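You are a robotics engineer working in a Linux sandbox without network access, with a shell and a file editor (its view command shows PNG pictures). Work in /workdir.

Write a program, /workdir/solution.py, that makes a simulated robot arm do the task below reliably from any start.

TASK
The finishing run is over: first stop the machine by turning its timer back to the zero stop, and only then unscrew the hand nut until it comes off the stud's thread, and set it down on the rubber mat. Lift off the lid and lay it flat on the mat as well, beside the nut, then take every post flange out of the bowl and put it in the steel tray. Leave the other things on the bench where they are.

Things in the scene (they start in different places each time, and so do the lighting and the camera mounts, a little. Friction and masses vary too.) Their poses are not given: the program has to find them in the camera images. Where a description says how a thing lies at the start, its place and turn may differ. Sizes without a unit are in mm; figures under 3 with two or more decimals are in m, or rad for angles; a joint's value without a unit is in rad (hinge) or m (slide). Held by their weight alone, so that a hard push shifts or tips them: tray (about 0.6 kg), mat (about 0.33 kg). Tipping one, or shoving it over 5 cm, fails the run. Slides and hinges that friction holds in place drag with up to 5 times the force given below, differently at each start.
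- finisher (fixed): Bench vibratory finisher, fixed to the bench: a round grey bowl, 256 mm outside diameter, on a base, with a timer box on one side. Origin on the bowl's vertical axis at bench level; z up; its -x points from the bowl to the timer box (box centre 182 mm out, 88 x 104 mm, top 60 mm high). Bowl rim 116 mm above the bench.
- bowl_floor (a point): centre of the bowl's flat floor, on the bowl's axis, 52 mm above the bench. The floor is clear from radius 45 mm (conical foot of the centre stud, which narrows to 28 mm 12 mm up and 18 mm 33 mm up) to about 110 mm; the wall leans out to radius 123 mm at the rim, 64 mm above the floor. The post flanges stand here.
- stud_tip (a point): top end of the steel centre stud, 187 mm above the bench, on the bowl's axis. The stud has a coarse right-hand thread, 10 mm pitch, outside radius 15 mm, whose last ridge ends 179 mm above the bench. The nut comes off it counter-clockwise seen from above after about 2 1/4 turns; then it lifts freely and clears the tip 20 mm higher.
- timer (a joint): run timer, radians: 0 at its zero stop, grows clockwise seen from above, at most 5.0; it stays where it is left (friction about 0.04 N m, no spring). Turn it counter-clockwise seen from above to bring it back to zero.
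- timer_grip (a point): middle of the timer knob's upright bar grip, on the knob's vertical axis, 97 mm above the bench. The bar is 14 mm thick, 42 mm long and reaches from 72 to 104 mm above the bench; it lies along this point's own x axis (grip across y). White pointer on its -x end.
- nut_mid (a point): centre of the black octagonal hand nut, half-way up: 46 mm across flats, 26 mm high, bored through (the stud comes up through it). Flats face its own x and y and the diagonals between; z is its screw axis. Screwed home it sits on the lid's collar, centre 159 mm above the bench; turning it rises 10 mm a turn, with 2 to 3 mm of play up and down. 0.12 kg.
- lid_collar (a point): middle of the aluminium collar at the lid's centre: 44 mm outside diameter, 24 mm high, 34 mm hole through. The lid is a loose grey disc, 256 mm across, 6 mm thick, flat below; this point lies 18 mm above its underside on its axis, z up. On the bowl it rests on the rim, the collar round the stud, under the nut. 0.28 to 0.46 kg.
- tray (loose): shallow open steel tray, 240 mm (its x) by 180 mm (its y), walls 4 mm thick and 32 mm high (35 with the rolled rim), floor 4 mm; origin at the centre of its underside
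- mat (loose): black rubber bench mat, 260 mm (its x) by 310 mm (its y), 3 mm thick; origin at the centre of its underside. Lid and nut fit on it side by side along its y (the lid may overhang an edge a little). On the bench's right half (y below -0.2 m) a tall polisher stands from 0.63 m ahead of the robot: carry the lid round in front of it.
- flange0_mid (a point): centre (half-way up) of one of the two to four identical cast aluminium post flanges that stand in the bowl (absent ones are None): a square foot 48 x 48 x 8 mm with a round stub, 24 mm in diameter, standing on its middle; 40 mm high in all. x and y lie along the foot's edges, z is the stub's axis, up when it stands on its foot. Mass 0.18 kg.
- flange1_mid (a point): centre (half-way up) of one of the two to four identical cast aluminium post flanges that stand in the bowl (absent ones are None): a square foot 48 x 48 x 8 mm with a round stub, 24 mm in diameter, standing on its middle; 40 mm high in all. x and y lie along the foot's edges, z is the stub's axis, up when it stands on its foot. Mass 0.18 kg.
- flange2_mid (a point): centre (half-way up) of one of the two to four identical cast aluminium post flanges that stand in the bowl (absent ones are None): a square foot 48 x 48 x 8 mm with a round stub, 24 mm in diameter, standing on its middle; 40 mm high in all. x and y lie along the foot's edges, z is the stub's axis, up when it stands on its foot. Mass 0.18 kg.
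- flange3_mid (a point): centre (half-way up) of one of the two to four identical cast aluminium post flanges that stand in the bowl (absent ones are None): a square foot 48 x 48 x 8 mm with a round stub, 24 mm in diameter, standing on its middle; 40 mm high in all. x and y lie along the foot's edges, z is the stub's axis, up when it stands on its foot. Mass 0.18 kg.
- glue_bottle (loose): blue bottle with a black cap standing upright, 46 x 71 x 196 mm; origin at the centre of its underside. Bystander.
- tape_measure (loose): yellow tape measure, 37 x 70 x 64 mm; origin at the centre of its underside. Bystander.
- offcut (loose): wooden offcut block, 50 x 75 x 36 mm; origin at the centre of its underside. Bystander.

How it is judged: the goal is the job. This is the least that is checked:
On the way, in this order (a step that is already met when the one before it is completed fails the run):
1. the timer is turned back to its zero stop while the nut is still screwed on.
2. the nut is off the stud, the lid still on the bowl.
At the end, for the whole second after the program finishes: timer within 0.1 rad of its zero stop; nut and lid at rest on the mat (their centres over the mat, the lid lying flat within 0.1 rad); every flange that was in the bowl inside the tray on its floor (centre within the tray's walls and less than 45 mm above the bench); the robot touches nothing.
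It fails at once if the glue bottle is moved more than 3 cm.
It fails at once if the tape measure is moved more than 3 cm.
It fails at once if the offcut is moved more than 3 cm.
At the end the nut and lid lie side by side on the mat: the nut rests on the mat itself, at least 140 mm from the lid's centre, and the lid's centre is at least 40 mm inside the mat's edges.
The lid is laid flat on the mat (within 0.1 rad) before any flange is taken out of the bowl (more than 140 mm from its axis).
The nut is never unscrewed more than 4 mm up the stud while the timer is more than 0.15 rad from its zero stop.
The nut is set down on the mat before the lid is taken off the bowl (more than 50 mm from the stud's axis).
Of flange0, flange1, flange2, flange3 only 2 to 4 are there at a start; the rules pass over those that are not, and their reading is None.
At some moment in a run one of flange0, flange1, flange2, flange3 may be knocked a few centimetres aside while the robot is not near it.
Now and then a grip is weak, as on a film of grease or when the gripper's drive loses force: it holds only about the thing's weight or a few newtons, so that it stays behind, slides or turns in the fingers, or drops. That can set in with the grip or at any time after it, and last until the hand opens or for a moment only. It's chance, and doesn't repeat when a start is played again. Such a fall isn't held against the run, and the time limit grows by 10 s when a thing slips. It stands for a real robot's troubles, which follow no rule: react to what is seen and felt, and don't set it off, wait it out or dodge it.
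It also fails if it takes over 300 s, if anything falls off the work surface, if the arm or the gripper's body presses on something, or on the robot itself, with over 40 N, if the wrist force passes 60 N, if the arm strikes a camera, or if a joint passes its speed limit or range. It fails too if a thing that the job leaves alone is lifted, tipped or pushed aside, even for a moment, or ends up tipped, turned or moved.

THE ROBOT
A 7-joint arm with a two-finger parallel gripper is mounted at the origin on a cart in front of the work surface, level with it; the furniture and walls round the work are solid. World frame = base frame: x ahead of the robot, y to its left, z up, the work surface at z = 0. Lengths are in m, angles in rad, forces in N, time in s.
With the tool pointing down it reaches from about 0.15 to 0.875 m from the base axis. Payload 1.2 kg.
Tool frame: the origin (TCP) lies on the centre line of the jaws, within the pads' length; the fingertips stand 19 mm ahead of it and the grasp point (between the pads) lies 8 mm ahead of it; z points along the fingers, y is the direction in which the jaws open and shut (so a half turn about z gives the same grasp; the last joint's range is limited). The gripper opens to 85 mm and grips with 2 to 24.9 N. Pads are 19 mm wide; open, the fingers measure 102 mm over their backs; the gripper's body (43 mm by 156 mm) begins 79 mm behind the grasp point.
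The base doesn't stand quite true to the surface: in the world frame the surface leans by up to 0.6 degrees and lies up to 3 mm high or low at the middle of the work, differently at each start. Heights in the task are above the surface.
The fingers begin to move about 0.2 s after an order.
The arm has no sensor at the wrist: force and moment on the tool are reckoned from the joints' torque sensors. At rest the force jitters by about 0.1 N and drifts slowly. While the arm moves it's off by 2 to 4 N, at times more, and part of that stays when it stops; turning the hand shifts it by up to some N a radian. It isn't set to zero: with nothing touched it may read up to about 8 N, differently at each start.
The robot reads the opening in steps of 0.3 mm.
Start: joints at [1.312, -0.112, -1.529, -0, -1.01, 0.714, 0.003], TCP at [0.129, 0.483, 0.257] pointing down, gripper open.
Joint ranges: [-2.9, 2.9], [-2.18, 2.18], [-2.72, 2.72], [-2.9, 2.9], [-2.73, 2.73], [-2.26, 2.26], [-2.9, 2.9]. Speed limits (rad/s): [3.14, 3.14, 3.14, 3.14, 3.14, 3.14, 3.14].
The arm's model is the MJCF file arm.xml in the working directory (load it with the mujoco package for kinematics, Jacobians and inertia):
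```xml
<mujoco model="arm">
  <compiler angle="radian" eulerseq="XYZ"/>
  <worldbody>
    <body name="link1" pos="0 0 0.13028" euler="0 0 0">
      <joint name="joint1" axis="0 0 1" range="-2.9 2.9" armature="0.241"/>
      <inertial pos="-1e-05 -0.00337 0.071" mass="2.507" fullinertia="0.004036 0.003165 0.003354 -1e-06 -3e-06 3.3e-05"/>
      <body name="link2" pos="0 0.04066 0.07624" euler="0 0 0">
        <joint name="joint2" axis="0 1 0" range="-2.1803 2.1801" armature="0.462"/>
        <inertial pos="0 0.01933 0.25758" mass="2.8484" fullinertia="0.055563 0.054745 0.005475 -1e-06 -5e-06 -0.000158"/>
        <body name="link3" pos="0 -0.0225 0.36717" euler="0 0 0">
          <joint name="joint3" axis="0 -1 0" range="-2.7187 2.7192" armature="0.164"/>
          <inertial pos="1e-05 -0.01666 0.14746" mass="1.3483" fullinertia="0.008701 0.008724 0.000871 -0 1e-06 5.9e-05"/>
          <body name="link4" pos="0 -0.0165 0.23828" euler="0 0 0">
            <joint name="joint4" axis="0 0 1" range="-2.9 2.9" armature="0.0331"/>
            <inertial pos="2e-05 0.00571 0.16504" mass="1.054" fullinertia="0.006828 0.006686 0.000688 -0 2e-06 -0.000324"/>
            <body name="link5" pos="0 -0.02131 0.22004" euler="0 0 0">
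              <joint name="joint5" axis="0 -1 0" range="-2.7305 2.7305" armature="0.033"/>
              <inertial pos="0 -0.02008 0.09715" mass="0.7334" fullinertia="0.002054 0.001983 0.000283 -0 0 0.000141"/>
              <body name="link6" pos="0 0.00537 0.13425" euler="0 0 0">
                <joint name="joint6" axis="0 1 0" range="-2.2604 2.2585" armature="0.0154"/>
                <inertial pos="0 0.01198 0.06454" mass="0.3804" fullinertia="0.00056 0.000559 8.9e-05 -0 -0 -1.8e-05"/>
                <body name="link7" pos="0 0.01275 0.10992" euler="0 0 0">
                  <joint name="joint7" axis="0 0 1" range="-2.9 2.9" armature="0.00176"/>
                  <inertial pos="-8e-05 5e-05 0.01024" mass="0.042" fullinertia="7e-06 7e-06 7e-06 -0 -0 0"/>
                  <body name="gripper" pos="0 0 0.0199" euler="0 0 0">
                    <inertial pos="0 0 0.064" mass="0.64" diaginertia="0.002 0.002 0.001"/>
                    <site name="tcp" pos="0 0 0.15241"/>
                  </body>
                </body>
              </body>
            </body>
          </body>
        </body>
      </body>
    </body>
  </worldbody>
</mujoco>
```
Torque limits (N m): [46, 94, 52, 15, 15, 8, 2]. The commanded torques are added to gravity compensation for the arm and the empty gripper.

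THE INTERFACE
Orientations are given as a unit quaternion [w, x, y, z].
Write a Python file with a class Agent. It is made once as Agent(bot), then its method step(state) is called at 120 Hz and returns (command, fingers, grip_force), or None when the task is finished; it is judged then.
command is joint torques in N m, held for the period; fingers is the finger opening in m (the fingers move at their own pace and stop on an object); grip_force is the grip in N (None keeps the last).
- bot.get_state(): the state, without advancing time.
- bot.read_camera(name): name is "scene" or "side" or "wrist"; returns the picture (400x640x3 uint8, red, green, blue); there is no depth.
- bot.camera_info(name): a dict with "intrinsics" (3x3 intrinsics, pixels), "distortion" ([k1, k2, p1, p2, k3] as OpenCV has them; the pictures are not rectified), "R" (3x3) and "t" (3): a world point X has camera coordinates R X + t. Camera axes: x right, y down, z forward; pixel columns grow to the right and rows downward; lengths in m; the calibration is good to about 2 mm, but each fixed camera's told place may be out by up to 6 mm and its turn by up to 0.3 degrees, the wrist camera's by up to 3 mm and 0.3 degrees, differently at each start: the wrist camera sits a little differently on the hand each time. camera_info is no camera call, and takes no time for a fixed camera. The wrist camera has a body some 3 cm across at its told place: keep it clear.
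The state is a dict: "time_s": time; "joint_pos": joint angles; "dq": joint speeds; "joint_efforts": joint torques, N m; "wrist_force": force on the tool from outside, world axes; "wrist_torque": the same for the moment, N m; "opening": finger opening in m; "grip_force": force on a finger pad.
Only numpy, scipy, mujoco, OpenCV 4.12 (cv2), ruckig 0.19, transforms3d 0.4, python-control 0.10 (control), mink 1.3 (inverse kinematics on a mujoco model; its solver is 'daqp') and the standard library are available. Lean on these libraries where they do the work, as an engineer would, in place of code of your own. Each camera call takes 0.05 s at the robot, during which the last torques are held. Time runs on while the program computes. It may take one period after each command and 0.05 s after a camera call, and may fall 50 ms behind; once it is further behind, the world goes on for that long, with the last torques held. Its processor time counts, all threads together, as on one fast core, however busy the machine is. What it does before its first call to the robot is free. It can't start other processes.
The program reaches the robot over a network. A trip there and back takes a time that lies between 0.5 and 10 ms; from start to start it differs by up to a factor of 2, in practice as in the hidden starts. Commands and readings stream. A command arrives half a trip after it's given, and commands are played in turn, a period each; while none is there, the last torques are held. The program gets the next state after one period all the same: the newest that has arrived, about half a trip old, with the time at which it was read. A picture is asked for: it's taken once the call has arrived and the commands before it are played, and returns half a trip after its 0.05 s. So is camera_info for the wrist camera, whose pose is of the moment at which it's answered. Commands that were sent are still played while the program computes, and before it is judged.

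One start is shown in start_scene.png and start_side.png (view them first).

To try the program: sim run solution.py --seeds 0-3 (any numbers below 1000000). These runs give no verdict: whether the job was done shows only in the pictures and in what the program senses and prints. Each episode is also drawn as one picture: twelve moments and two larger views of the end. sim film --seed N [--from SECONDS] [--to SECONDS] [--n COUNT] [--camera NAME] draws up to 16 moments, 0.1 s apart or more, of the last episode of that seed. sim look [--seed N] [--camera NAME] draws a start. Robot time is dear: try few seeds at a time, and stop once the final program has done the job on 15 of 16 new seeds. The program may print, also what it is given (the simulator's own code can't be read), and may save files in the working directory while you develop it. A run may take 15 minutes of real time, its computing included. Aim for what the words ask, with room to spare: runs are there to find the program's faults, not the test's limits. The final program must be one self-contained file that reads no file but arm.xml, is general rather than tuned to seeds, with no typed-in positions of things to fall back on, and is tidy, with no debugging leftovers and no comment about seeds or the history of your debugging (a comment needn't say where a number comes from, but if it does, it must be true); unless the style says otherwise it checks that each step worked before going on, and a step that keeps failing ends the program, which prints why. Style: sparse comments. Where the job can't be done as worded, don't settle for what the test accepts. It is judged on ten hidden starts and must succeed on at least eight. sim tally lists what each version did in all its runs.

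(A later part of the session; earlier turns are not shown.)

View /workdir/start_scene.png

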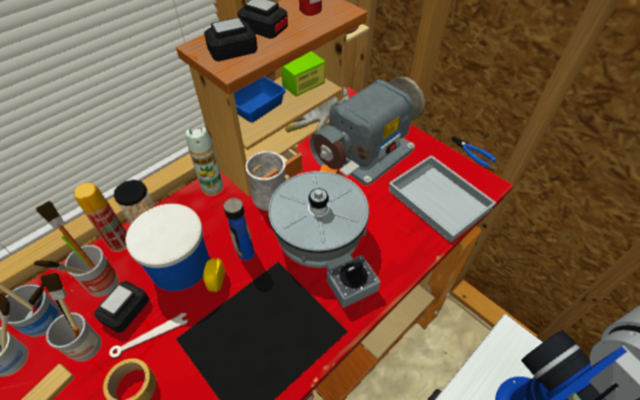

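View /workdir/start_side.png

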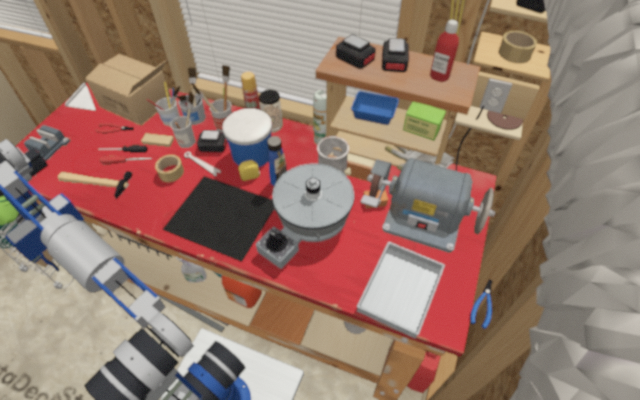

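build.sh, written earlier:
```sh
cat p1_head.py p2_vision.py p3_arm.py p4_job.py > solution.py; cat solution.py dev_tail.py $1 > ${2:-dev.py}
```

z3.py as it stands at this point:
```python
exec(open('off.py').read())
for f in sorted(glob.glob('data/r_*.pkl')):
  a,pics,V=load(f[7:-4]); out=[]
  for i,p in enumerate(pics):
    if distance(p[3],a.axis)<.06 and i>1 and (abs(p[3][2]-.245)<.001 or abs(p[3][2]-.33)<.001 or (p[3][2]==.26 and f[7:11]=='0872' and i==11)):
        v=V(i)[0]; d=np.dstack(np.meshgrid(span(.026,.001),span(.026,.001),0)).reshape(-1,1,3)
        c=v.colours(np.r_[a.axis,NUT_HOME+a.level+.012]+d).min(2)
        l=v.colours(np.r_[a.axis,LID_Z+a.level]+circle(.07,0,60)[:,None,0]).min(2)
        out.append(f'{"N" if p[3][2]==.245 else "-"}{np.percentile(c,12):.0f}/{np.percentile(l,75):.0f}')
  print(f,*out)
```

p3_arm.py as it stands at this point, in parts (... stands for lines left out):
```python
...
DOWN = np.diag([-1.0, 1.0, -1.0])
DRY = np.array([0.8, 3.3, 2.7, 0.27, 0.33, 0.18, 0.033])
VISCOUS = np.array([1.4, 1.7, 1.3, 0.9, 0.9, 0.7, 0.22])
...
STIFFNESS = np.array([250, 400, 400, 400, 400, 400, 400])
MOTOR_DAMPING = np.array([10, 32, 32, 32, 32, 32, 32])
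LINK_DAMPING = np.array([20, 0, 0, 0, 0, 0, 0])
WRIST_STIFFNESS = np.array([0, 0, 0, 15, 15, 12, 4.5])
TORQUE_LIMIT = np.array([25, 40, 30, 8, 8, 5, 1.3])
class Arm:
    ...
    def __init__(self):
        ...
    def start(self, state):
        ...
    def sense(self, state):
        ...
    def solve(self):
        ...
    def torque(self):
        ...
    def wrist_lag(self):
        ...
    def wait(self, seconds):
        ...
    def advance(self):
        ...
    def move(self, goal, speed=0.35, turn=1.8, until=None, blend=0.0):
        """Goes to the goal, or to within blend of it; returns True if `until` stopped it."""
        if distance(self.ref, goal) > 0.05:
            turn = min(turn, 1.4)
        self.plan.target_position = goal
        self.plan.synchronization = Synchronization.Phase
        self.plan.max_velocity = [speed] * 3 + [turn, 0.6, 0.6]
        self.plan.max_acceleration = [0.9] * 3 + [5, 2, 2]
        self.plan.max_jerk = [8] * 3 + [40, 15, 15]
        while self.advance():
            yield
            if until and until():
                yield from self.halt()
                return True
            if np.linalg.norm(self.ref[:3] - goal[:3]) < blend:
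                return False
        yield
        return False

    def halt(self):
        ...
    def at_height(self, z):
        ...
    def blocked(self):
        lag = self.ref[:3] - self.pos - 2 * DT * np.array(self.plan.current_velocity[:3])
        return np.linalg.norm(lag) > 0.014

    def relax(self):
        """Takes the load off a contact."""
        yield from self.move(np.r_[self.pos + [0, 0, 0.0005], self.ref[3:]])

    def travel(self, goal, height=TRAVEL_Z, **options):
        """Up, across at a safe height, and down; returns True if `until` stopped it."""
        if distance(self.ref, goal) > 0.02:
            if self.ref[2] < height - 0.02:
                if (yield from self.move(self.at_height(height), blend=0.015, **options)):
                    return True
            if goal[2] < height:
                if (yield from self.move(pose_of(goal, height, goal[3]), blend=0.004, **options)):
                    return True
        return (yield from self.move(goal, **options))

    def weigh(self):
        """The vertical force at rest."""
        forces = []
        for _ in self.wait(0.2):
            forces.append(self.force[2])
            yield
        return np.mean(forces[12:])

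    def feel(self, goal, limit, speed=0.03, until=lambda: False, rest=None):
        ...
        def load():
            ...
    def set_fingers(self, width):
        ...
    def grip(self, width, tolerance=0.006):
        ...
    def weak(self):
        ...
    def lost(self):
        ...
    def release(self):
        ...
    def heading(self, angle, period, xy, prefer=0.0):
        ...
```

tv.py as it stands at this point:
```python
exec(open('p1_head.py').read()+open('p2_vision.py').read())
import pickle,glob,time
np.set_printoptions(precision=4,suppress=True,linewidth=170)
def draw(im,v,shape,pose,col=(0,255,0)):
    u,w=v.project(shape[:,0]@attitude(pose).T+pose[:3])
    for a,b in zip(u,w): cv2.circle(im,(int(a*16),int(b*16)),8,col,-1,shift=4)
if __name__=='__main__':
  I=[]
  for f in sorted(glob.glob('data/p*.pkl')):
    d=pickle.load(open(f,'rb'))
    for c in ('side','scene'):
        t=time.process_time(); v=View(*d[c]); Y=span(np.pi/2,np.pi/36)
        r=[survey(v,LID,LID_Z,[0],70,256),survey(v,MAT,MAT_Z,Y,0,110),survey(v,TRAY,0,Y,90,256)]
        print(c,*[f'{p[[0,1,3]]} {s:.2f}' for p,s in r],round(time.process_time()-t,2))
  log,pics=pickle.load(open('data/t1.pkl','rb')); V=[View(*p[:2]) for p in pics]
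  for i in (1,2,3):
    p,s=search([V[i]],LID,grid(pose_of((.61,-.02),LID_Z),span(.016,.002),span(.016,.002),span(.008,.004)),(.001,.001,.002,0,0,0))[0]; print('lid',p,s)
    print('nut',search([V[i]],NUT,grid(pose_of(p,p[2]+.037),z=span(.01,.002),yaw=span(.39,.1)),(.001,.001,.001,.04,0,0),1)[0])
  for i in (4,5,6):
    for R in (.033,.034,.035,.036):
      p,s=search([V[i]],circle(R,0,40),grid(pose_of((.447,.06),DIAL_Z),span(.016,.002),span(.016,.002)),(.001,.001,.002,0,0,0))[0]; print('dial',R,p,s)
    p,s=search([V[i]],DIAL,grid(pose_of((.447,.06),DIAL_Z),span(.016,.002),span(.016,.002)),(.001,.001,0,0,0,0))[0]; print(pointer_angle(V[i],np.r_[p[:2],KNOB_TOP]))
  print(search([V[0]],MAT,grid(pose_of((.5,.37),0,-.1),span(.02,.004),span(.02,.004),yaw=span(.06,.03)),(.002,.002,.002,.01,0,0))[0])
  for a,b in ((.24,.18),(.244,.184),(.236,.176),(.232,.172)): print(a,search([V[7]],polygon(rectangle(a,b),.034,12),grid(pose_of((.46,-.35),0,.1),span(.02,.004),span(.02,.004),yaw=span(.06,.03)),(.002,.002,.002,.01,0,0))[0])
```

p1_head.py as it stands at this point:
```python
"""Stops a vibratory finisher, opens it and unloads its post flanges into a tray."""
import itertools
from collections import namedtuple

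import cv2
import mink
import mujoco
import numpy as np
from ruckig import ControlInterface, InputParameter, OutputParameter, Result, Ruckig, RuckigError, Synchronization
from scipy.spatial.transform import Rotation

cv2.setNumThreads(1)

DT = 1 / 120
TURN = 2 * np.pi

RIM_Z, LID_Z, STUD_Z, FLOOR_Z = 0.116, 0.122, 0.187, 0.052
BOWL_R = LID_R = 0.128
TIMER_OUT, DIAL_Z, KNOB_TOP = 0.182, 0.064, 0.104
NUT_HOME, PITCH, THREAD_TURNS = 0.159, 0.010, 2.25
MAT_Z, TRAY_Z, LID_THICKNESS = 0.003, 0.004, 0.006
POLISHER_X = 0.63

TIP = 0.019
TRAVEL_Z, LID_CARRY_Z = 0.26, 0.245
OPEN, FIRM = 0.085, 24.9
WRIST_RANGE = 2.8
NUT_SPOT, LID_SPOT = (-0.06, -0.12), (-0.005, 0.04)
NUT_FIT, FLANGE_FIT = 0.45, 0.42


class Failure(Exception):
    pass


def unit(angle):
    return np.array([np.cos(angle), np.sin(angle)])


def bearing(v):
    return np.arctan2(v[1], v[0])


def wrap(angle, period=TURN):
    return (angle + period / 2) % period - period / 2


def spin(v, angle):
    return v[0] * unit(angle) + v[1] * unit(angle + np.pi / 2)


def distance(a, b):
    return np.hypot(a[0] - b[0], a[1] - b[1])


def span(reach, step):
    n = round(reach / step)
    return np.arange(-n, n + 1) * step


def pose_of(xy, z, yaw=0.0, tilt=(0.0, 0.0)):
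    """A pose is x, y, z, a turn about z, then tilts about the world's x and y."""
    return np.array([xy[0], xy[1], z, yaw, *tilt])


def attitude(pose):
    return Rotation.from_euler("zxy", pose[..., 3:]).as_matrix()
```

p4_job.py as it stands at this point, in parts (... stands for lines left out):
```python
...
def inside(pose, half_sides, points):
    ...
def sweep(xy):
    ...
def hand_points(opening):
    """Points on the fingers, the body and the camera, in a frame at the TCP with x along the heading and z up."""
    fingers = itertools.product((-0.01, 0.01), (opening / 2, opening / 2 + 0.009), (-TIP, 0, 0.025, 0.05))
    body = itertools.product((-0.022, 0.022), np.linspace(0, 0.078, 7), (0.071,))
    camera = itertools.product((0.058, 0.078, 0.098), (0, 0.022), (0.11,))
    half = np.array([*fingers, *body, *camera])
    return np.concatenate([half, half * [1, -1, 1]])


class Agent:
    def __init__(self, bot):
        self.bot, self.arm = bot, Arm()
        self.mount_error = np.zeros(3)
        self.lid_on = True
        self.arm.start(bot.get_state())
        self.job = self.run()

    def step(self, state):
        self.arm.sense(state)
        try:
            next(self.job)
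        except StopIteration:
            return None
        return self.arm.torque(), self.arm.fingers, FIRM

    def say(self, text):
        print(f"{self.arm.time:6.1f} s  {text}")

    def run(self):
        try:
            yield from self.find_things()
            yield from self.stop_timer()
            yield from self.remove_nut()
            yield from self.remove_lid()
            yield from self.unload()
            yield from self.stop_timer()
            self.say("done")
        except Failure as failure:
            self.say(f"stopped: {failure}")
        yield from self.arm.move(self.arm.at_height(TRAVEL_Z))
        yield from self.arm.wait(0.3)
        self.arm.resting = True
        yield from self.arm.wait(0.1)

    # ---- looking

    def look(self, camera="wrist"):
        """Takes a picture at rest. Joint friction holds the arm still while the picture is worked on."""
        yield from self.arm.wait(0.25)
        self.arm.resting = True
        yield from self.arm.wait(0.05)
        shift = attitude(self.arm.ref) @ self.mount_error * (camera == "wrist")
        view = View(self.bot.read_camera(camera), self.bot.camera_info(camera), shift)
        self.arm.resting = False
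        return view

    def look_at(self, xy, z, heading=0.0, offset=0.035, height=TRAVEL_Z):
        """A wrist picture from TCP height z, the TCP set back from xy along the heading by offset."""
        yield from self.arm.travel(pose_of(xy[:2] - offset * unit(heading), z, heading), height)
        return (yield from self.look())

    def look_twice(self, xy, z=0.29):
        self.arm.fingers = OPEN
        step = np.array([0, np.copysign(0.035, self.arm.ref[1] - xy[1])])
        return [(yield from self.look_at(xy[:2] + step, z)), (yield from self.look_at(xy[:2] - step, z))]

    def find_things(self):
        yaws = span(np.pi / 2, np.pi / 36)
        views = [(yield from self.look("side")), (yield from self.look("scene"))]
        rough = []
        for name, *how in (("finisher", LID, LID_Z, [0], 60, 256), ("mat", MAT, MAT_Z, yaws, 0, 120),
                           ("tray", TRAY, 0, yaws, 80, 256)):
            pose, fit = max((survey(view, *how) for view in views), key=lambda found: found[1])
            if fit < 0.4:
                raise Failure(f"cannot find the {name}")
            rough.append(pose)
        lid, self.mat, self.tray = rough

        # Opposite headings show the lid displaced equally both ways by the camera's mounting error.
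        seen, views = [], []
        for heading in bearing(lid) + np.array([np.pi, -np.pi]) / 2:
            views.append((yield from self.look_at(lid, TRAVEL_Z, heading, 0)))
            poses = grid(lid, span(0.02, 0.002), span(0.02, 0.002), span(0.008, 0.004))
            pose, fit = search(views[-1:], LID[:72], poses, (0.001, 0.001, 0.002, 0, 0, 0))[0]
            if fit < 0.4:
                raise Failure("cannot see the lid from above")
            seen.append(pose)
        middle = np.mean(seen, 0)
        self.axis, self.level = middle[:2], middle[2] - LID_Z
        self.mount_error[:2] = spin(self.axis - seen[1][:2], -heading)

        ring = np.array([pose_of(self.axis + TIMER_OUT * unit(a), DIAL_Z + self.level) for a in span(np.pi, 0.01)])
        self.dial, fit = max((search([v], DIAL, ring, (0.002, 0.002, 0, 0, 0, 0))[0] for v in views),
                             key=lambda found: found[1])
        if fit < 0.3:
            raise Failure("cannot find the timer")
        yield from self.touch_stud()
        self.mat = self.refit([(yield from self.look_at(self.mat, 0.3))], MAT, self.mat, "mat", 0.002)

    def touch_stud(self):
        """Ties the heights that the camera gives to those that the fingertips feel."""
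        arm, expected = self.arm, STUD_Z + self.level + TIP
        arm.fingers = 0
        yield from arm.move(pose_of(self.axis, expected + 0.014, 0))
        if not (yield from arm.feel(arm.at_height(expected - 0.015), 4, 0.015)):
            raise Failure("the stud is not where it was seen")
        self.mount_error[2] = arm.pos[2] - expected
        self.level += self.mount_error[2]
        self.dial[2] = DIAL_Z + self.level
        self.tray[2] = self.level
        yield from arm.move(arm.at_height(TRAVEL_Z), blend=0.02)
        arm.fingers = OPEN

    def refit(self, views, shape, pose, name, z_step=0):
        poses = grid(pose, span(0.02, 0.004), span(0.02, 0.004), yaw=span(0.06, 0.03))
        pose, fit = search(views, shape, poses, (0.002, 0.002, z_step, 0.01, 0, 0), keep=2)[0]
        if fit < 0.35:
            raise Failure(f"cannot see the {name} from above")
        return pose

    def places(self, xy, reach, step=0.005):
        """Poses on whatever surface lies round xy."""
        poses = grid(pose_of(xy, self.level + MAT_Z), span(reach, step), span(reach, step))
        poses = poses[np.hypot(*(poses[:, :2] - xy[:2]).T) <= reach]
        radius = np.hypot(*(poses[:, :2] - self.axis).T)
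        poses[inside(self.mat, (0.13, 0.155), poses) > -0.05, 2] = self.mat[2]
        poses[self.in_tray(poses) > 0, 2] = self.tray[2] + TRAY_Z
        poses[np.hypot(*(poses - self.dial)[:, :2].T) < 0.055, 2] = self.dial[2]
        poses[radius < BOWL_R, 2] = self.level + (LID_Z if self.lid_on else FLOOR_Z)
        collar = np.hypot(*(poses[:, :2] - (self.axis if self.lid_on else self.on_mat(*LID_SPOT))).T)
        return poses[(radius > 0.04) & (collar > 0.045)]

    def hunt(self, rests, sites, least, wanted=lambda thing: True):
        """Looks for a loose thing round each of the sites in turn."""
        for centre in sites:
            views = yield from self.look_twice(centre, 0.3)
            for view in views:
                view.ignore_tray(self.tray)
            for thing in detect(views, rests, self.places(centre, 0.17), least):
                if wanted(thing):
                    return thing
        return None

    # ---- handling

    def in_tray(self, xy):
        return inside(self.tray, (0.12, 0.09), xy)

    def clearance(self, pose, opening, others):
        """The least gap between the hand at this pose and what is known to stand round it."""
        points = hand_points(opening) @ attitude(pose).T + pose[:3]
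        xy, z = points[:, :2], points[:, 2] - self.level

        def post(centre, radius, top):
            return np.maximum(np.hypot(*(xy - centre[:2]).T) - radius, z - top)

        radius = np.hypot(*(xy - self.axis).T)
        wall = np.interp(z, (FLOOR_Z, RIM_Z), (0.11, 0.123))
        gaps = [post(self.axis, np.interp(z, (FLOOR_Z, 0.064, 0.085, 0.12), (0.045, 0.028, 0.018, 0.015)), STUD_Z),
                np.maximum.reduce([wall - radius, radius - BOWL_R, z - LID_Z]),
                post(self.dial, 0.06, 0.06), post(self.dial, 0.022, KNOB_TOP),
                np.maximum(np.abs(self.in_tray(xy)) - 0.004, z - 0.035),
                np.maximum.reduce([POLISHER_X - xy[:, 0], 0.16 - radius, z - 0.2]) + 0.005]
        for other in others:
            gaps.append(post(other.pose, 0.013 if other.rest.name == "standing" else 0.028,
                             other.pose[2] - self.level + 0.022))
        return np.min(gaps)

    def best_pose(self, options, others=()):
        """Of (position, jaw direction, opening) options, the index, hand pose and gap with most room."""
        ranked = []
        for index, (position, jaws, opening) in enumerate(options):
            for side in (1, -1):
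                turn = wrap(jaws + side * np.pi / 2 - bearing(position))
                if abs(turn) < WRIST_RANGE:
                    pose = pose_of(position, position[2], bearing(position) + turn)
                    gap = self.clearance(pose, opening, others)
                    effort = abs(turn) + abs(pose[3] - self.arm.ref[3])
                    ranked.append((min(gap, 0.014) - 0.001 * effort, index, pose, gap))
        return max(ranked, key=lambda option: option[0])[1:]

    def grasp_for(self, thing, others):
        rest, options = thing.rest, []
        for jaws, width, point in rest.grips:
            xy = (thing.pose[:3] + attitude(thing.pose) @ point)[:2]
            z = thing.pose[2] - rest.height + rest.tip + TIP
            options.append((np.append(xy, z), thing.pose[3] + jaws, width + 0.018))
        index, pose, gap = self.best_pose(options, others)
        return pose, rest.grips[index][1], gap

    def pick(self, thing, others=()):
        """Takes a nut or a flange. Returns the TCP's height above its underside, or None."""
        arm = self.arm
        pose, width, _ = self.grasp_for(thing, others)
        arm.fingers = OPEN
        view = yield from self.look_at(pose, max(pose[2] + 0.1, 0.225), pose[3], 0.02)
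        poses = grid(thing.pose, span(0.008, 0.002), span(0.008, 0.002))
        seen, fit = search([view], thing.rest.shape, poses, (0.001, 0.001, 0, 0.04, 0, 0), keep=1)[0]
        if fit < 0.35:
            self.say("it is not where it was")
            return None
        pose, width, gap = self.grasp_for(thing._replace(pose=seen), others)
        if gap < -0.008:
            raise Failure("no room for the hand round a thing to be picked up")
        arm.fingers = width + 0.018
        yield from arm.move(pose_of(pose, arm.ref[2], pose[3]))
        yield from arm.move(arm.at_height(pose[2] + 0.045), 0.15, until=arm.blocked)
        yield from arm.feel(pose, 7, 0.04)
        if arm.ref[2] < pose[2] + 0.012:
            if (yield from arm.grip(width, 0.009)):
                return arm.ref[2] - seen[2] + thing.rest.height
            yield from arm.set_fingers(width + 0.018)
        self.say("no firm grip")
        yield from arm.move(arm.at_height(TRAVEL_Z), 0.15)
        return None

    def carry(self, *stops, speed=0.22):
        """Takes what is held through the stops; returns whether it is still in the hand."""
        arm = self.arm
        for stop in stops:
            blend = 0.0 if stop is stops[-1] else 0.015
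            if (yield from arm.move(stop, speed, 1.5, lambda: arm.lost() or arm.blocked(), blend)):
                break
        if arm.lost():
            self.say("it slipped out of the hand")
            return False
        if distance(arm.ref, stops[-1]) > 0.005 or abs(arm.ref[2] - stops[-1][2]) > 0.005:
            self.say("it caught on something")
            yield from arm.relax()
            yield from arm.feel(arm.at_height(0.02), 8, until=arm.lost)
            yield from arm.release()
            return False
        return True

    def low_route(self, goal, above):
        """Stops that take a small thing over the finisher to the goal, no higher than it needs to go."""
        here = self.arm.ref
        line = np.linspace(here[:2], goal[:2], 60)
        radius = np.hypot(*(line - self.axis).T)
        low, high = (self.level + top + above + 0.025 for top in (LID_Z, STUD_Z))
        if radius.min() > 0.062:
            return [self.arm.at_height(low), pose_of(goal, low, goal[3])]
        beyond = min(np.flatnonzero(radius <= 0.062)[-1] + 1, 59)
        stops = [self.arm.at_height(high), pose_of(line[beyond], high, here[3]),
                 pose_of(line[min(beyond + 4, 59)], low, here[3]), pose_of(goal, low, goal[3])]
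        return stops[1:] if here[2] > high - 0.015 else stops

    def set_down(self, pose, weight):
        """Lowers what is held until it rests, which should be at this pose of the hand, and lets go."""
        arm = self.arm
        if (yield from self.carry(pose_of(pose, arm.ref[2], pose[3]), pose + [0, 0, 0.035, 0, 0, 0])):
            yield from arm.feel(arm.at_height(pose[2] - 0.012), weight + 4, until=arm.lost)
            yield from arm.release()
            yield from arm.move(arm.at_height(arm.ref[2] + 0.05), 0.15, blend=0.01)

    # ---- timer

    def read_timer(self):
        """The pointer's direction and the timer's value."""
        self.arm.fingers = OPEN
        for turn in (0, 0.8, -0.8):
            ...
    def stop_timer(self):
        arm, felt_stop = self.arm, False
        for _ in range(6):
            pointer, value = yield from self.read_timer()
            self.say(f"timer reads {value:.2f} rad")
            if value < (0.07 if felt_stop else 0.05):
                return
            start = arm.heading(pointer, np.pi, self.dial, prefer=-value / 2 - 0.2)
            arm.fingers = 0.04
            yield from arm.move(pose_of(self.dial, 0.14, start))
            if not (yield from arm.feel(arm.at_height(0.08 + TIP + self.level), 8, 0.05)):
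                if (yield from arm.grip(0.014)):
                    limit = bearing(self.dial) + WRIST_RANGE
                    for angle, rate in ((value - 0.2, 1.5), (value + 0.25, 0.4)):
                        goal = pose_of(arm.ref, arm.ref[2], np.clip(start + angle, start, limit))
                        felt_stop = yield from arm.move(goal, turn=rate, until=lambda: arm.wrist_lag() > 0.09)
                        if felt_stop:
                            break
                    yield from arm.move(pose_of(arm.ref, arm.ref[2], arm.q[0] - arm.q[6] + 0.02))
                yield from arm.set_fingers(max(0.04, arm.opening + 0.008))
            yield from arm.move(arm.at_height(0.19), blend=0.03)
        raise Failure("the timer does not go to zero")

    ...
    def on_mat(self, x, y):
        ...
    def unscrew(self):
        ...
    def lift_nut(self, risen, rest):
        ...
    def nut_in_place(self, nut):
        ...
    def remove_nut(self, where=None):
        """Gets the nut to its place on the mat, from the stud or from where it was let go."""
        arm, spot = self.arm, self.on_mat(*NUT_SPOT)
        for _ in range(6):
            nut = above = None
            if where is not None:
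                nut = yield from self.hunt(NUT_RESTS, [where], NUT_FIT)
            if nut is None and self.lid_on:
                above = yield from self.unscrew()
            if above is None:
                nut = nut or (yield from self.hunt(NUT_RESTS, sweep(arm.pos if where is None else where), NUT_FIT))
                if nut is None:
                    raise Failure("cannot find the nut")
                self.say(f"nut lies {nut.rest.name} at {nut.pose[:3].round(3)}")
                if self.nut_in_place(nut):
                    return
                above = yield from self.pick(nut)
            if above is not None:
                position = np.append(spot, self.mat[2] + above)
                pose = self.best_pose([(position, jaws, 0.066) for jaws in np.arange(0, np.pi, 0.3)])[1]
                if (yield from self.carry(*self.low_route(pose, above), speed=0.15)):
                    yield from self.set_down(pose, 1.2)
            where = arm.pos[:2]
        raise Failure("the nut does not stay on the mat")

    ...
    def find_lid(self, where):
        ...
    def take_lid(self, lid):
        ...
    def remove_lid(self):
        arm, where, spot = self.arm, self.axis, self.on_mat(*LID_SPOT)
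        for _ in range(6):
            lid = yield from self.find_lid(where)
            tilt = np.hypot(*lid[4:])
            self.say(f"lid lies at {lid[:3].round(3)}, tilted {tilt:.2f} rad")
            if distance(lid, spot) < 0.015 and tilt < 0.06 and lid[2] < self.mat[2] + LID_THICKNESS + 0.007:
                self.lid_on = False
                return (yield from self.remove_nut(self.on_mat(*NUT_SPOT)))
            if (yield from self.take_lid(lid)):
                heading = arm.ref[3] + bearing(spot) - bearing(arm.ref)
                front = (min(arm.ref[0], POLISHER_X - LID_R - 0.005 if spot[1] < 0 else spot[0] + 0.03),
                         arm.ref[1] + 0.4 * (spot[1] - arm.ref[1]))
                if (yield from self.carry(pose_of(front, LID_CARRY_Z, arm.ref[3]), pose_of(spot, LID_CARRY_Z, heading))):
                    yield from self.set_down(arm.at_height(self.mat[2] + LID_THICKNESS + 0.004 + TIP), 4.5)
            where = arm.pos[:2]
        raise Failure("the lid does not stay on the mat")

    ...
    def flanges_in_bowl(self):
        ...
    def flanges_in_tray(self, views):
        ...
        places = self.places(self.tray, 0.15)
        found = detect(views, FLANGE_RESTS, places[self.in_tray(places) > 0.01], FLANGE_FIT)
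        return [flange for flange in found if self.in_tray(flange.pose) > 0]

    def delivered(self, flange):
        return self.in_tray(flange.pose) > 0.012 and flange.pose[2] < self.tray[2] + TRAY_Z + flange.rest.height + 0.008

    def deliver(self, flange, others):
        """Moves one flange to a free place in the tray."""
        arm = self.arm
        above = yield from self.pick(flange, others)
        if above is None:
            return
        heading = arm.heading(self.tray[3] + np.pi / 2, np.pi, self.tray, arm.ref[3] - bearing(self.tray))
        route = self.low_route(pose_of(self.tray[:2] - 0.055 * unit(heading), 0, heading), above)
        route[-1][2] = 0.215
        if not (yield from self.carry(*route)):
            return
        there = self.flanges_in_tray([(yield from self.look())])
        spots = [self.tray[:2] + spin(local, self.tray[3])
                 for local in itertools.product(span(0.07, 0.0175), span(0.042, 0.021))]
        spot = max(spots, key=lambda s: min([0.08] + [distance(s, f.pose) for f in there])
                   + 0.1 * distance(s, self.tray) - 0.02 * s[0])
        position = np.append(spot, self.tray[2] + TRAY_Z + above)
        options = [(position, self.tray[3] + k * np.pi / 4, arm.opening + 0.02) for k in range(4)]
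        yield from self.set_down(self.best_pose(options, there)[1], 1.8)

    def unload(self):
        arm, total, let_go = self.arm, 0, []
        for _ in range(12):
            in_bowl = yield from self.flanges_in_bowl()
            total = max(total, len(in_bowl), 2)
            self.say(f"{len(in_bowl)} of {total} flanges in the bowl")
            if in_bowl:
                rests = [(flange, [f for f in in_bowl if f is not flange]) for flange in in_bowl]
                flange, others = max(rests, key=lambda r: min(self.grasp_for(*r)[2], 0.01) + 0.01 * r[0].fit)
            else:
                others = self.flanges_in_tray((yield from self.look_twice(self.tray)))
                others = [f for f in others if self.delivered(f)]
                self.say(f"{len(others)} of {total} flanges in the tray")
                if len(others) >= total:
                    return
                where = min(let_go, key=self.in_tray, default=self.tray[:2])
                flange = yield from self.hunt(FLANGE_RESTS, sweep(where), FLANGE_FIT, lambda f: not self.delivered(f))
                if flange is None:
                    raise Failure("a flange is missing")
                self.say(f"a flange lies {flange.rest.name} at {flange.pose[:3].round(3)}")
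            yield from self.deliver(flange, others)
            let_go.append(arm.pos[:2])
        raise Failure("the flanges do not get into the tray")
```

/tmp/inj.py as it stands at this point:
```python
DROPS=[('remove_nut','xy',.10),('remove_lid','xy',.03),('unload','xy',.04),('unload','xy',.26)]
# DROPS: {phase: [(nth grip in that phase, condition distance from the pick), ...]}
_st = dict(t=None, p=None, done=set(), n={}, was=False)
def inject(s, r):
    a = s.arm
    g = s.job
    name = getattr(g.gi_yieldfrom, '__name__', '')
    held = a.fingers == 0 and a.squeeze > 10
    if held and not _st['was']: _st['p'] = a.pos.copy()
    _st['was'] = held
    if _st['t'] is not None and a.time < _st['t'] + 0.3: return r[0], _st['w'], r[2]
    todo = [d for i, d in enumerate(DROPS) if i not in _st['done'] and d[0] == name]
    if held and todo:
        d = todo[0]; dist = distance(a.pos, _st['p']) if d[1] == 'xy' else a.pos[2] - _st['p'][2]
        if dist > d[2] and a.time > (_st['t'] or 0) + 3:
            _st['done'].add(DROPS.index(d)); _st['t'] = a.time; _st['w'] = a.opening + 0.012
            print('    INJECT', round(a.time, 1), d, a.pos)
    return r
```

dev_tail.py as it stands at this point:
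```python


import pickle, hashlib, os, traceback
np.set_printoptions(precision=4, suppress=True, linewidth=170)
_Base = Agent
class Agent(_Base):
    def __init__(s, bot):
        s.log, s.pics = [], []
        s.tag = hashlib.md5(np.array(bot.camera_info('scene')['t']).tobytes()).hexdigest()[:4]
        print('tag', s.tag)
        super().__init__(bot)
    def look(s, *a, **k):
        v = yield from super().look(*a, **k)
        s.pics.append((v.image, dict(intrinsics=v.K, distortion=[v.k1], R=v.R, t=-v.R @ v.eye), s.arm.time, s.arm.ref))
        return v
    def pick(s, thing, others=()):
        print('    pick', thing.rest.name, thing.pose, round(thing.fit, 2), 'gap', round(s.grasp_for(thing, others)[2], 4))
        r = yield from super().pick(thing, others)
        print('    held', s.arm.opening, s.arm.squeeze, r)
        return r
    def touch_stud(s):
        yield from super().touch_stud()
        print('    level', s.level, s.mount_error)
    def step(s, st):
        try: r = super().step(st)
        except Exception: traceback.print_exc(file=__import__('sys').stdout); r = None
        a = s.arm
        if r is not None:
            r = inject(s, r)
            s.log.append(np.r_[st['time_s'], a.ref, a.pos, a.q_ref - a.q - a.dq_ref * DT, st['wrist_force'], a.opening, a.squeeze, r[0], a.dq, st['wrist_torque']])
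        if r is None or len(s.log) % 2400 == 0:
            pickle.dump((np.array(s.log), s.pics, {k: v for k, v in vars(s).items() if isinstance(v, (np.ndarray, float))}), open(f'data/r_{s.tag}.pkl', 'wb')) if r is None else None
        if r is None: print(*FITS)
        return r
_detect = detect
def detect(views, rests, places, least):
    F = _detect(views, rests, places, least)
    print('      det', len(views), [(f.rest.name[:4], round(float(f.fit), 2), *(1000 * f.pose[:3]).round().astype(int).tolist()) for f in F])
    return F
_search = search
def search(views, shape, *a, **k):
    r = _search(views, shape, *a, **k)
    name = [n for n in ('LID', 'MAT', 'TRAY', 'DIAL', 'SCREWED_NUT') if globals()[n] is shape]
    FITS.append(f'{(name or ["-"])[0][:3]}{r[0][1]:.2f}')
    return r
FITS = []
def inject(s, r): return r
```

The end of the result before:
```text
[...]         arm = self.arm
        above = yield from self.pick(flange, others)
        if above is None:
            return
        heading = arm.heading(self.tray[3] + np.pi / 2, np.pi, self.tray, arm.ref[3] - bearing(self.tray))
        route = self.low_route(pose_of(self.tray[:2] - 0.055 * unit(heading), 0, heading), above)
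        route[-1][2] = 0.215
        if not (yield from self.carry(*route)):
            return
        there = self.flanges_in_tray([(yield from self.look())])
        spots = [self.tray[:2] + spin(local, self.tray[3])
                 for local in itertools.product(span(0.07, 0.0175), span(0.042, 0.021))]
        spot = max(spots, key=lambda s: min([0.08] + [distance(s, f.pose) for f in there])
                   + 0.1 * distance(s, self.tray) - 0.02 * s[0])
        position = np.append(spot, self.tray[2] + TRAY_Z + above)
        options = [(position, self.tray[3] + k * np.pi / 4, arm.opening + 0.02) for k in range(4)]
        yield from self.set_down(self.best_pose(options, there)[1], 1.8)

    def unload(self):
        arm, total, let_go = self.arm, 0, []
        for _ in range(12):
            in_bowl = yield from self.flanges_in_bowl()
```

```bash
cd /workdir; cat > z3.py <<'E'
exec(open('off.py').read())
for f in sorted(glob.glob('data/r_*.pkl')):
    L=pickle.load(open(f,'rb'))[0]; j=np.arctan2(L[:,2],L[:,1])-L[:,4]; print(f,j.min().round(3),j.max().round(3),end='; ')
a,pics,V=load('keep2'); print()
for i in range(22,37,2):
    c=(pics[i][3][:2]+pics[i+1][3][:2])/2+[.035,0]; v=V(i,i+1); [w.ignore_tray(a.tray) for w in v]
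    print(c,[[(f.rest.name[:4],round(float(f.fit),2),*f.pose[:2].round(2).tolist()) for f in detect(v,R,a.places(c,.17),.38)] for R in (FLANGE_RESTS,NUT_RESTS)])
E
python z3.py
```

```text
data/r_059e.pkl -2.902 2.713; data/r_0872.pkl -2.8 2.738; data/r_09bb.pkl -2.812 2.706; data/r_0c0c.pkl -2.8 2.713; data/r_0d2f.pkl -2.812 2.718; data/r_50c1.pkl -2.877 2.709; data/r_5193.pkl -2.8 2.724; data/r_5559.pkl -2.801 2.7; data/r_8daa.pkl -2.801 2.715; data/r_9b5e.pkl -2.8 2.721; data/r_fcbf.pkl -2.8 2.734; data/r_keep1.pkl -2.8 2.713; data/r_keep2.pkl -2.812 2.718; 
[0.4075 0.2069] [[], [('uptu', 0.39, 0.45, 0.06)]]
[0.4075 0.2069] [[], [('uptu', 0.38, 0.45, 0.06)]]
[0.46 0.22] [[], [('uptu', 0.4, 0.45, 0.05)]]
[0.46 0.  ] [[('stan', 0.66, 0.58, -0.05), ('stan', 0.64, 0.58, 0.07), ('on i', 0.45, 0.38, 0.15), ('on i', 0.4, 0.42, 0.01)], [('uptu', 0.42, 0.58, -0.04)]]
[0.46 0.44] [[('on i', 0.47, 0.37, 0.47)], []]
[0.66 0.22] [[('stan', 0.7, 0.69, 0.05), ('stan', 0.65, 0.58, 0.07)], []]
[ 0.66 -0.  ] [[('stan', 0.78, 0.69, 0.05), ('stan', 0.74, 0.67, -0.06), ('stan', 0.65, 0.58, 0.07), ('stan', 0.6, 0.58, -0.05)], [('flat', 0.43, 0.58, 0.07), ('flat', 0.42, 0.69, 0.05), ('uptu', 0.41, 0.67, -0.06)]]
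[0.7286 0.0736] [[('stan', 0.79, 0.69, 0.05), ('stan', 0.69, 0.58, 0.07), ('stan', 0.66, 0.67, -0.06)], [('uptu', 0.41, 0.69, 0.05), ('flat', 0.39, 0.67, -0.06)]]
```

```bash
cd /workdir; python - <<'E'
s=open('p3_arm.py').read()
s=s.replace('''        self.plan.target_position = goal
''','''        heading = np.clip(goal[3], bearing(goal) - WRIST_RANGE, bearing(goal) + WRIST_RANGE)
        self.plan.target_position = np.r_[goal[:3], heading, goal[4:]]
''')
a=s.index("    def travel"); b=s.index("    def weigh")
s=s[:a]+'''    def travel(self, goal, height=TRAVEL_Z):
        """Up, across at a safe height, and down."""
        if distance(self.ref, goal) > 0.02:
            if self.ref[2] < height - 0.02:
                yield from self.move(self.at_height(height), blend=0.015)
            if goal[2] < height:
                yield from self.move(pose_of(goal, height, goal[3]), blend=0.004)
        yield from self.move(goal)

'''+s[b:]
s=s.replace('"""The vertical force at rest."""','"""The vertical force reading at rest."""')
open('p3_arm.py','w').write(s)
s=open('p1_head.py').read().replace("WRIST_RANGE = 2.8\n","WRIST_RANGE = 2.78\n"); open('p1_head.py','w').write(s)
s=open('p4_job.py').read()
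s=s.replace("(0.07 if felt_stop else 0.05)","(0.06 if felt_stop else 0.035)")
s=s.replace("arm.at_height(expected - 0.015), 4, 0.015","arm.at_height(expected - 0.015), 6, 0.015")
s=s.replace('''        """Looks for a loose thing round each of the sites in turn."""
        for centre in sites:''','''        """Looks for a loose thing round each site in turn; after the first, it takes a closer match."""
        for index, centre in enumerate(sites):''')
s=s.replace("self.places(centre, 0.17), least):","self.places(centre, 0.17), least + 0.07 * (index > 0)):")
s=s.replace('''        """Lowers what is held until it rests, which should be at this pose of the hand, and lets go."""''','''        """Lowers what is held until it rests, at about this hand pose, and lets go; False if it was lost."""''')
a=s.index("        if (yield from self.carry(pose_of(pose, arm.ref[2], pose[3]), pose +"); b=s.index("    # ---- timer")
s=s[:a]+'''        if not (yield from self.carry(pose_of(pose, arm.ref[2], pose[3]), pose + [0, 0, 0.035, 0, 0, 0])):
            return False
        yield from arm.feel(arm.at_height(pose[2] - 0.012), weight + 4, until=arm.lost)
        held = not arm.lost()
        yield from arm.release()
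        yield from arm.move(arm.at_height(arm.ref[2] + 0.05), 0.15, blend=0.01)
        return held

'''+s[b:]
s=s.replace('''        """Moves one flange to a free place in the tray."""
        arm = self.arm
        above = yield from self.pick(flange, others)
        if above is None:
            return
''','''        """Takes the flange in the hand to a free place in the tray; returns whether it was held all the way."""
        arm = self.arm
''').replace("def deliver(self, flange, others):","def deliver(self, above):")
s=s.replace('''        if not (yield from self.carry(*route)):
            return
''','''        if not (yield from self.carry(*route)):
            return False
''').replace("        yield from self.set_down(self.best_pose(options, there)[1], 1.8)","        return (yield from self.set_down(self.best_pose(options, there)[1], 1.8))")
a=s.index("    def unload")
s=s[:a]+'''    def unload(self):
        total, drops = 2, []
        for _ in range(12):
            in_bowl = yield from self.flanges_in_bowl()
            total = max(total, len(in_bowl))
            self.say(f"{len(in_bowl)} of {total} flanges in the bowl")
            if in_bowl:
                choices = [(flange, [f for f in in_bowl if f is not flange]) for flange in in_bowl]
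                flange, others = max(choices, key=lambda c: min(self.grasp_for(*c)[2], 0.01) + 0.01 * c[0].fit)
            else:
                others = self.flanges_in_tray((yield from self.look_twice(self.tray)))
                others = [f for f in others if self.delivered(f)]
                self.say(f"{len(others)} of {total} flanges in the tray")
                if len(others) >= total:
                    return
                sites = sweep(drops[-1]) if drops else [self.tray[:2], (self.tray[:2] + self.axis) / 2]
                flange = yield from self.hunt(FLANGE_RESTS, sites, FLANGE_FIT, lambda f: not self.delivered(f))
                if flange is None:
                    raise Failure("a flange is missing")
                self.say(f"a flange lies {flange.rest.name} at {flange.pose[:3].round(3)}")
            above = yield from self.pick(flange, others)
            if above is not None and not (yield from self.deliver(above)):
                drops.append(self.arm.pos[:2])
        raise Failure("the flanges do not get into the tray")
'''
s=s.replace('''                return (yield from self.remove_nut(self.on_mat(*NUT_SPOT)))
''','''                return
''').replace('''            yield from self.remove_lid()
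''','''            yield from self.remove_lid()
            yield from self.remove_nut(self.on_mat(*NUT_SPOT))
''').replace('''        """Gets the nut to its place on the mat, from the stud or from where it was let go."""''','''        """Sees to it that the nut lies at its place on the mat; `where` is where it was last let go."""''')
s=s.replace('''                if (yield from self.carry(pose_of(front, LID_CARRY_Z, arm.ref[3]), pose_of(spot, LID_CARRY_Z, heading))):
''','''                route = pose_of(front, LID_CARRY_Z, arm.ref[3]), pose_of(spot, LID_CARRY_Z, heading)
                if (yield from self.carry(*route)):
''')
s=s.replace("remove_nut","stow_nut").replace("remove_lid","stow_lid")
open('p4_job.py','w').write(s)
s=open('dev_tail.py').read()
s=s.replace("        if r is None: print(*FITS)","        s.q7 = max(getattr(s, 'q7', 0), abs(a.q[6]))\n        if r is None: print('q7', round(s.q7, 3), *FITS)")
open('dev_tail.py','w').write(s)
E
sh build.sh
mk(){ (echo "DROPS=$2"; cat inj_base.py) > /tmp/inj.py; sh build.sh /tmp/inj.py $1; }
mk inj1.py "[('unload','z',.088),('unload','z',.15),('unload','xy',.005)]"
sim run inj1.py --seeds 6 > o1 & sim run dev.py --seeds 12-14 > o2; wait; cat o1; grep -v -E "held|nut is|det 1" o2
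```

```text
seed 6: ran (224.46 s, 12.43 s of it while the program computed)
  peaks (forces smoothed over 0.04 s; joint_speed as a share of its limit): {'wrist_N': 11.78, 'joint_speed': 0.63}
  printed:
    tag 059e
        level 0.0025088101082898773 [0.0041 0.0018 0.0023]
      13.2 s  timer reads 3.75 rad
      21.8 s  timer reads 1.04 rad
      29.4 s  timer reads 0.01 rad
      32.7 s  nut is -2 mm up the stud
      43.1 s  nut is 5 mm up the stud
      53.5 s  nut is 15 mm up the stud
          det 2 [('flat', 0.78, 408, -223, 21)]
      69.7 s  nut lies flat at [ 0.408 -0.223  0.021]
      74.0 s  lid lies at [ 0.629 -0.015  0.128], tilted 0.00 rad
      88.5 s  lid lies at [ 0.473 -0.378  0.015], tilted 0.00 rad
          det 2 [('flat', 0.8, 409, -223, 21)]
      90.7 s  nut lies flat at [ 0.409 -0.223  0.021]
          det 2 [('stan', 0.69, 703, -40, 75), ('stan', 0.69, 553, 13, 75), ('stan', 0.69, 658, 66, 75), ('stan', 0.69, 602, -88, 75)]
      94.8 s  4 of 4 flanges in the bowl
        pick standing [ 0.5531  0.013   0.0745 -0.1     0.      0.    ] 0.69 gap 0.0165
        held 0.023384 24.8996365070343 0.032000000000000015
        INJECT 102.3 ('unload', 'z', 0.088) [0.5496 0.0121 0.175 ]
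     103.3 s  it slipped out of the hand
          det 2 [('stan', 0.7, 659, 66, 75), ('stan', 0.69, 603, -88, 75), ('stan', 0.67, 703, -41, 75), ('on i', 0.61, 607, 36, 73)]
     106.9 s  4 of 4 flanges in the bowl
        pick standing [ 0.6026 -0.088   0.0745  1.3236  0.      0.    ] 0.69 gap 0.0175
        held 0.023384 24.893458485603333 0.032000000000000015
        INJECT 114.4 ('unload', 'z', 0.15) [ 0.6003 -0.0883  0.2375]
     115.2 s  it slipped out of the hand
          det 2 [('stan', 0.71, 703, -41, 75), ('stan', 0.71, 658, 66, 75), ('on i', 0.64, 607, 36, 73), ('on i', 0.58, 557, -38, 73)]
     118.1 s  4 of 4 flanges in the bowl
        pick standing [ 0.7031 -0.041   0.0745  1.379   0.      0.    ] 0.71 gap 0.007
        held 0.023384 24.887705147266388 0.032000000000000015
        INJECT 126.3 ('unload', 'xy', 0.005) [ 0.694  -0.038   0.2459]
     127.4 s  it slipped out of the hand
          det 2 [('stan', 0.72, 653, 66, 75), ('on i', 0.65, 607, 36, 73), ('on i', 0.58, 556, -38, 73), ('on i', 0.52, 706, -33, 73)]
     131.1 s  4 of 4 flanges in the bowl
        pick standing [0.6526 0.066  0.0745 1.3236 0.     0.    ] 0.72 gap 0.007
        held 0.023384 24.89212542772293 0.032000000000000015
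          det 1 []
          det 2 [('on i', 0.56, 557, -38, 73), ('on i', 0.53, 600, 36, 73), ('on i', 0.5, 707, -33, 73)]
     149.0 s  3 of 4 flanges in the bowl
        pick on its side [0.6001 0.0355 0.0727 0.2118 0.     0.    ] 0.53 gap 0.0185
        held 0.047715999999999995 22.346563478931785 0.02599999999999999
          det 1 [('stan', 0.62, 435, 299, 27)]
          det 2 [('on i', 0.57, 557, -38, 73), ('on i', 0.51, 706, -33, 73)]
     167.3 s  2 of 4 flanges in the bowl
        pick on its side [ 0.5566 -0.0385  0.0727  1.289   0.      0.    ] 0.57 gap 0.001
        held 0.048979999999999996 22.16984438127838 0.02599999999999999
          det 1 [('stan', 0.62, 435, 299, 27), ('on i', 0.5, 438, 380, 25)]
          det 2 [('on i', 0.52, 706, -34, 73)]
     185.6 s  1 of 4 flanges in the bowl
        pick on its side [ 0.7061 -0.0335  0.0727  3.2116  0.      0.    ] 0.52 gap -0.0048
     190.9 s  no firm grip
        held 0.061936 0.0 None
          det 2 [('on i', 0.5, 707, -32, 73)]
     195.1 s  1 of 4 flanges in the bowl
        pick on its side [ 0.7066 -0.0325  0.0727  3.1716  0.      0.    ] 0.5 gap -0.004
        held 0.048032 24.61721120411312 0.02599999999999999
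          det 1 [('stan', 0.63, 434, 298, 27), ('on i', 0.59, 581, 286, 25), ('on i', 0.51, 437, 381, 25)]
          det 2 []
     214.9 s  0 of 4 flanges in the bowl
          det 2 [('on i', 0.65, 600, 373, 25), ('on i', 0.59, 584, 286, 25), ('stan', 0.52, 438, 298, 27), ('on i', 0.51, 443, 380, 28)]
     218.3 s  4 of 4 flanges in the tray
     222.0 s  timer reads 0.01 rad
     222.0 s  done
    q7 2.783 LID0.70 LID0.70 MAT0.84 MAT0.79 TRA0.83 TRA0.70 -0.71 -0.73 DIA0.31 DIA0.65 MAT0.83 DIA0.79 DIA0.80 DIA0.81 SCR0.88 SCR0.88 SCR0.89 LID0.79 LID0.86 -0.74 -0.74 -0.68 -0.72 TRA0.88 -0.52 TRA0.87 -0.52 TRA0.92 -0.56 -0.52 TRA0.92 TRA0.92 DIA0.79
seed 6 drawn, picture: /workdir/pics/film_34_6.png
1 run
seed 12: ran (139.95 s, 7.03 s of it while the program computed)
  peaks (forces smoothed over 0.04 s; joint_speed as a share of its limit): {'wrist_N': 9.75, 'joint_speed': 0.65}
  printed:
    tag afcb
        level 0.0013766536799844215 [ 0.0013 -0.0002 -0.0005]
      13.8 s  timer reads 3.59 rad
      22.7 s  timer reads 0.61 rad
      29.8 s  timer reads 0.01 rad
          det 2 [('flat', 0.75, 418, 210, 13)]
      70.2 s  nut lies flat at [0.418 0.21  0.013]
      73.7 s  lid lies at [0.626 0.01  0.123], tilted 0.00 rad
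      88.4 s  lid lies at [0.466 0.368 0.007], tilted 0.00 rad
          det 2 [('flat', 0.75, 418, 208, 13)]
      90.6 s  nut lies flat at [0.418 0.208 0.013]
          det 2 [('stan', 0.73, 580, -57, 73), ('stan', 0.72, 683, 68, 73)]
      94.1 s  2 of 2 flanges in the bowl
        pick standing [ 0.5805 -0.0566  0.0734  1.129   0.      0.    ] 0.73 gap 0.0162
          det 2 [('stan', 0.71, 683, 68, 73)]
     111.6 s  1 of 2 flanges in the bowl
        pick standing [0.683  0.0684 0.0734 1.1054 0.     0.    ] 0.71 gap 0.007
          det 2 []
     130.8 s  0 of 2 flanges in the bowl
          det 2 [('stan', 0.59, 412, -282, 25), ('stan', 0.56, 398, -360, 25)]
     134.2 s  2 of 2 flanges in the tray
     137.5 s  timer reads 0.00 rad
     137.5 s  done
    q7 2.779 LID0.75 LID0.73 MAT0.81 MAT0.52 TRA0.80 TRA0.88 -0.77 -0.81 DIA0.49 DIA0.71 MAT0.92 DIA0.87 DIA0.87 DIA0.86 SCR0.88 SCR0.89 SCR0.88 LID0.80 LID0.86 -0.69 TRA0.84 -0.77 TRA0.81 TRA0.91 DIA0.85
seed 13: ran (145.55 s, 7.62 s of it while the program computed)
  peaks (forces smoothed over 0.04 s; joint_speed as a share of its limit): {'wrist_N': 10.47, 'joint_speed': 0.66}
  printed:
    tag 3ebf
        level 0.0003842544577630086 [0.0012 0.0023 0.    ]
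      13.5 s  timer reads 4.26 rad
      24.8 s  timer reads 0.00 rad
          det 2 [('flat', 0.71, 423, 221, 18)]
      74.3 s  nut lies flat at [0.423 0.221 0.018]
      78.2 s  lid lies at [0.627 0.023 0.122], tilted 0.00 rad
      93.0 s  lid lies at [0.467 0.382 0.012], tilted 0.00 rad
          det 2 [('uptu', 0.7, 418, 220, 18), ('uptu', 0.45, 454, 78, 77)]
      95.2 s  nut lies upturned at [0.418 0.22  0.018]
          det 2 [('stan', 0.67, 594, 97, 72), ('stan', 0.66, 557, -17, 72)]
      99.0 s  2 of 2 flanges in the bowl
        pick standing [0.5937 0.0972 0.0724 0.6854 0.     0.    ] 0.67 gap 0.0158
          det 2 [('stan', 0.65, 557, -17, 72)]
     118.2 s  1 of 2 flanges in the bowl
        pick standing [ 0.5567 -0.0173  0.0724  0.6554  0.      0.    ] 0.65 gap 0.014
          det 2 []
     136.1 s  0 of 2 flanges in the bowl
          det 2 [('stan', 0.58, 420, -272, 24), ('stan', 0.56, 398, -347, 24)]
     139.6 s  2 of 2 flanges in the tray
     143.1 s  timer reads 0.00 rad
     143.1 s  done
    q7 2.776 LID0.73 LID0.76 MAT0.80 MAT0.50 TRA0.80 TRA0.87 -0.74 -0.76 DIA0.64 DIA0.38 MAT0.89 DIA0.79 DIA0.81 SCR0.81 SCR0.79 SCR0.78 SCR0.78 LID0.77 LID0.78 -0.72 TRA0.82 -0.62 TRA0.71 TRA0.86 DIA0.79
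seed 14: ran (140.02 s, 6.36 s of it while the program computed)
  peaks (forces smoothed over 0.04 s; joint_speed as a share of its limit): {'wrist_N': 10.15, 'joint_speed': 0.65}
  printed:
    tag 7360
        level 0.00011428060554471986 [ 0.0033 -0.0001  0.0019]
      13.2 s  timer reads 3.55 rad
      21.7 s  timer reads 0.93 rad
      29.2 s  timer reads 0.02 rad
          det 2 [('flat', 0.73, 423, -212, 16)]
      69.8 s  nut lies flat at [ 0.423 -0.212  0.016]
      73.0 s  lid lies at [ 0.625 -0.01   0.123], tilted 0.00 rad
      87.7 s  lid lies at [ 0.462 -0.374  0.01 ], tilted 0.00 rad
          det 2 [('flat', 0.72, 423, -212, 16)]
      90.1 s  nut lies flat at [ 0.423 -0.212  0.016]
          det 2 [('stan', 0.6, 552, 19, 72), ('stan', 0.57, 560, -56, 72)]
      93.4 s  2 of 2 flanges in the bowl
        pick standing [0.5521 0.0191 0.0721 0.9772 0.     0.    ] 0.6 gap 0.0137
          det 2 [('stan', 0.58, 560, -56, 72)]
     111.5 s  1 of 2 flanges in the bowl
        pick standing [ 0.5596 -0.0564  0.0721 -0.5182  0.      0.    ] 0.58 gap 0.0144
          det 2 []
     130.1 s  0 of 2 flanges in the bowl
          det 2 [('stan', 0.52, 440, 343, 24), ('stan', 0.52, 432, 427, 24)]
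     133.7 s  2 of 2 flanges in the tray
     137.6 s  timer reads 0.01 rad
     137.6 s  done
    q7 2.785 LID0.70 LID0.68 MAT0.84 MAT0.79 TRA0.78 TRA0.54 -0.72 -0.72 DIA0.42 DIA0.55 MAT0.84 DIA0.76 DIA0.78 DIA0.77 SCR0.79 SCR0.79 SCR0.80 LID0.78 LID0.82 -0.61 TRA0.75 -0.68 TRA0.79 TRA0.85 DIA0.78
seed 12 drawn, picture: /workdir/pics/film_35_12.png
seed 13 drawn, picture: /workdir/pics/film_35_13.png
seed 14 drawn, picture: /workdir/pics/film_35_14.png
3 run
```

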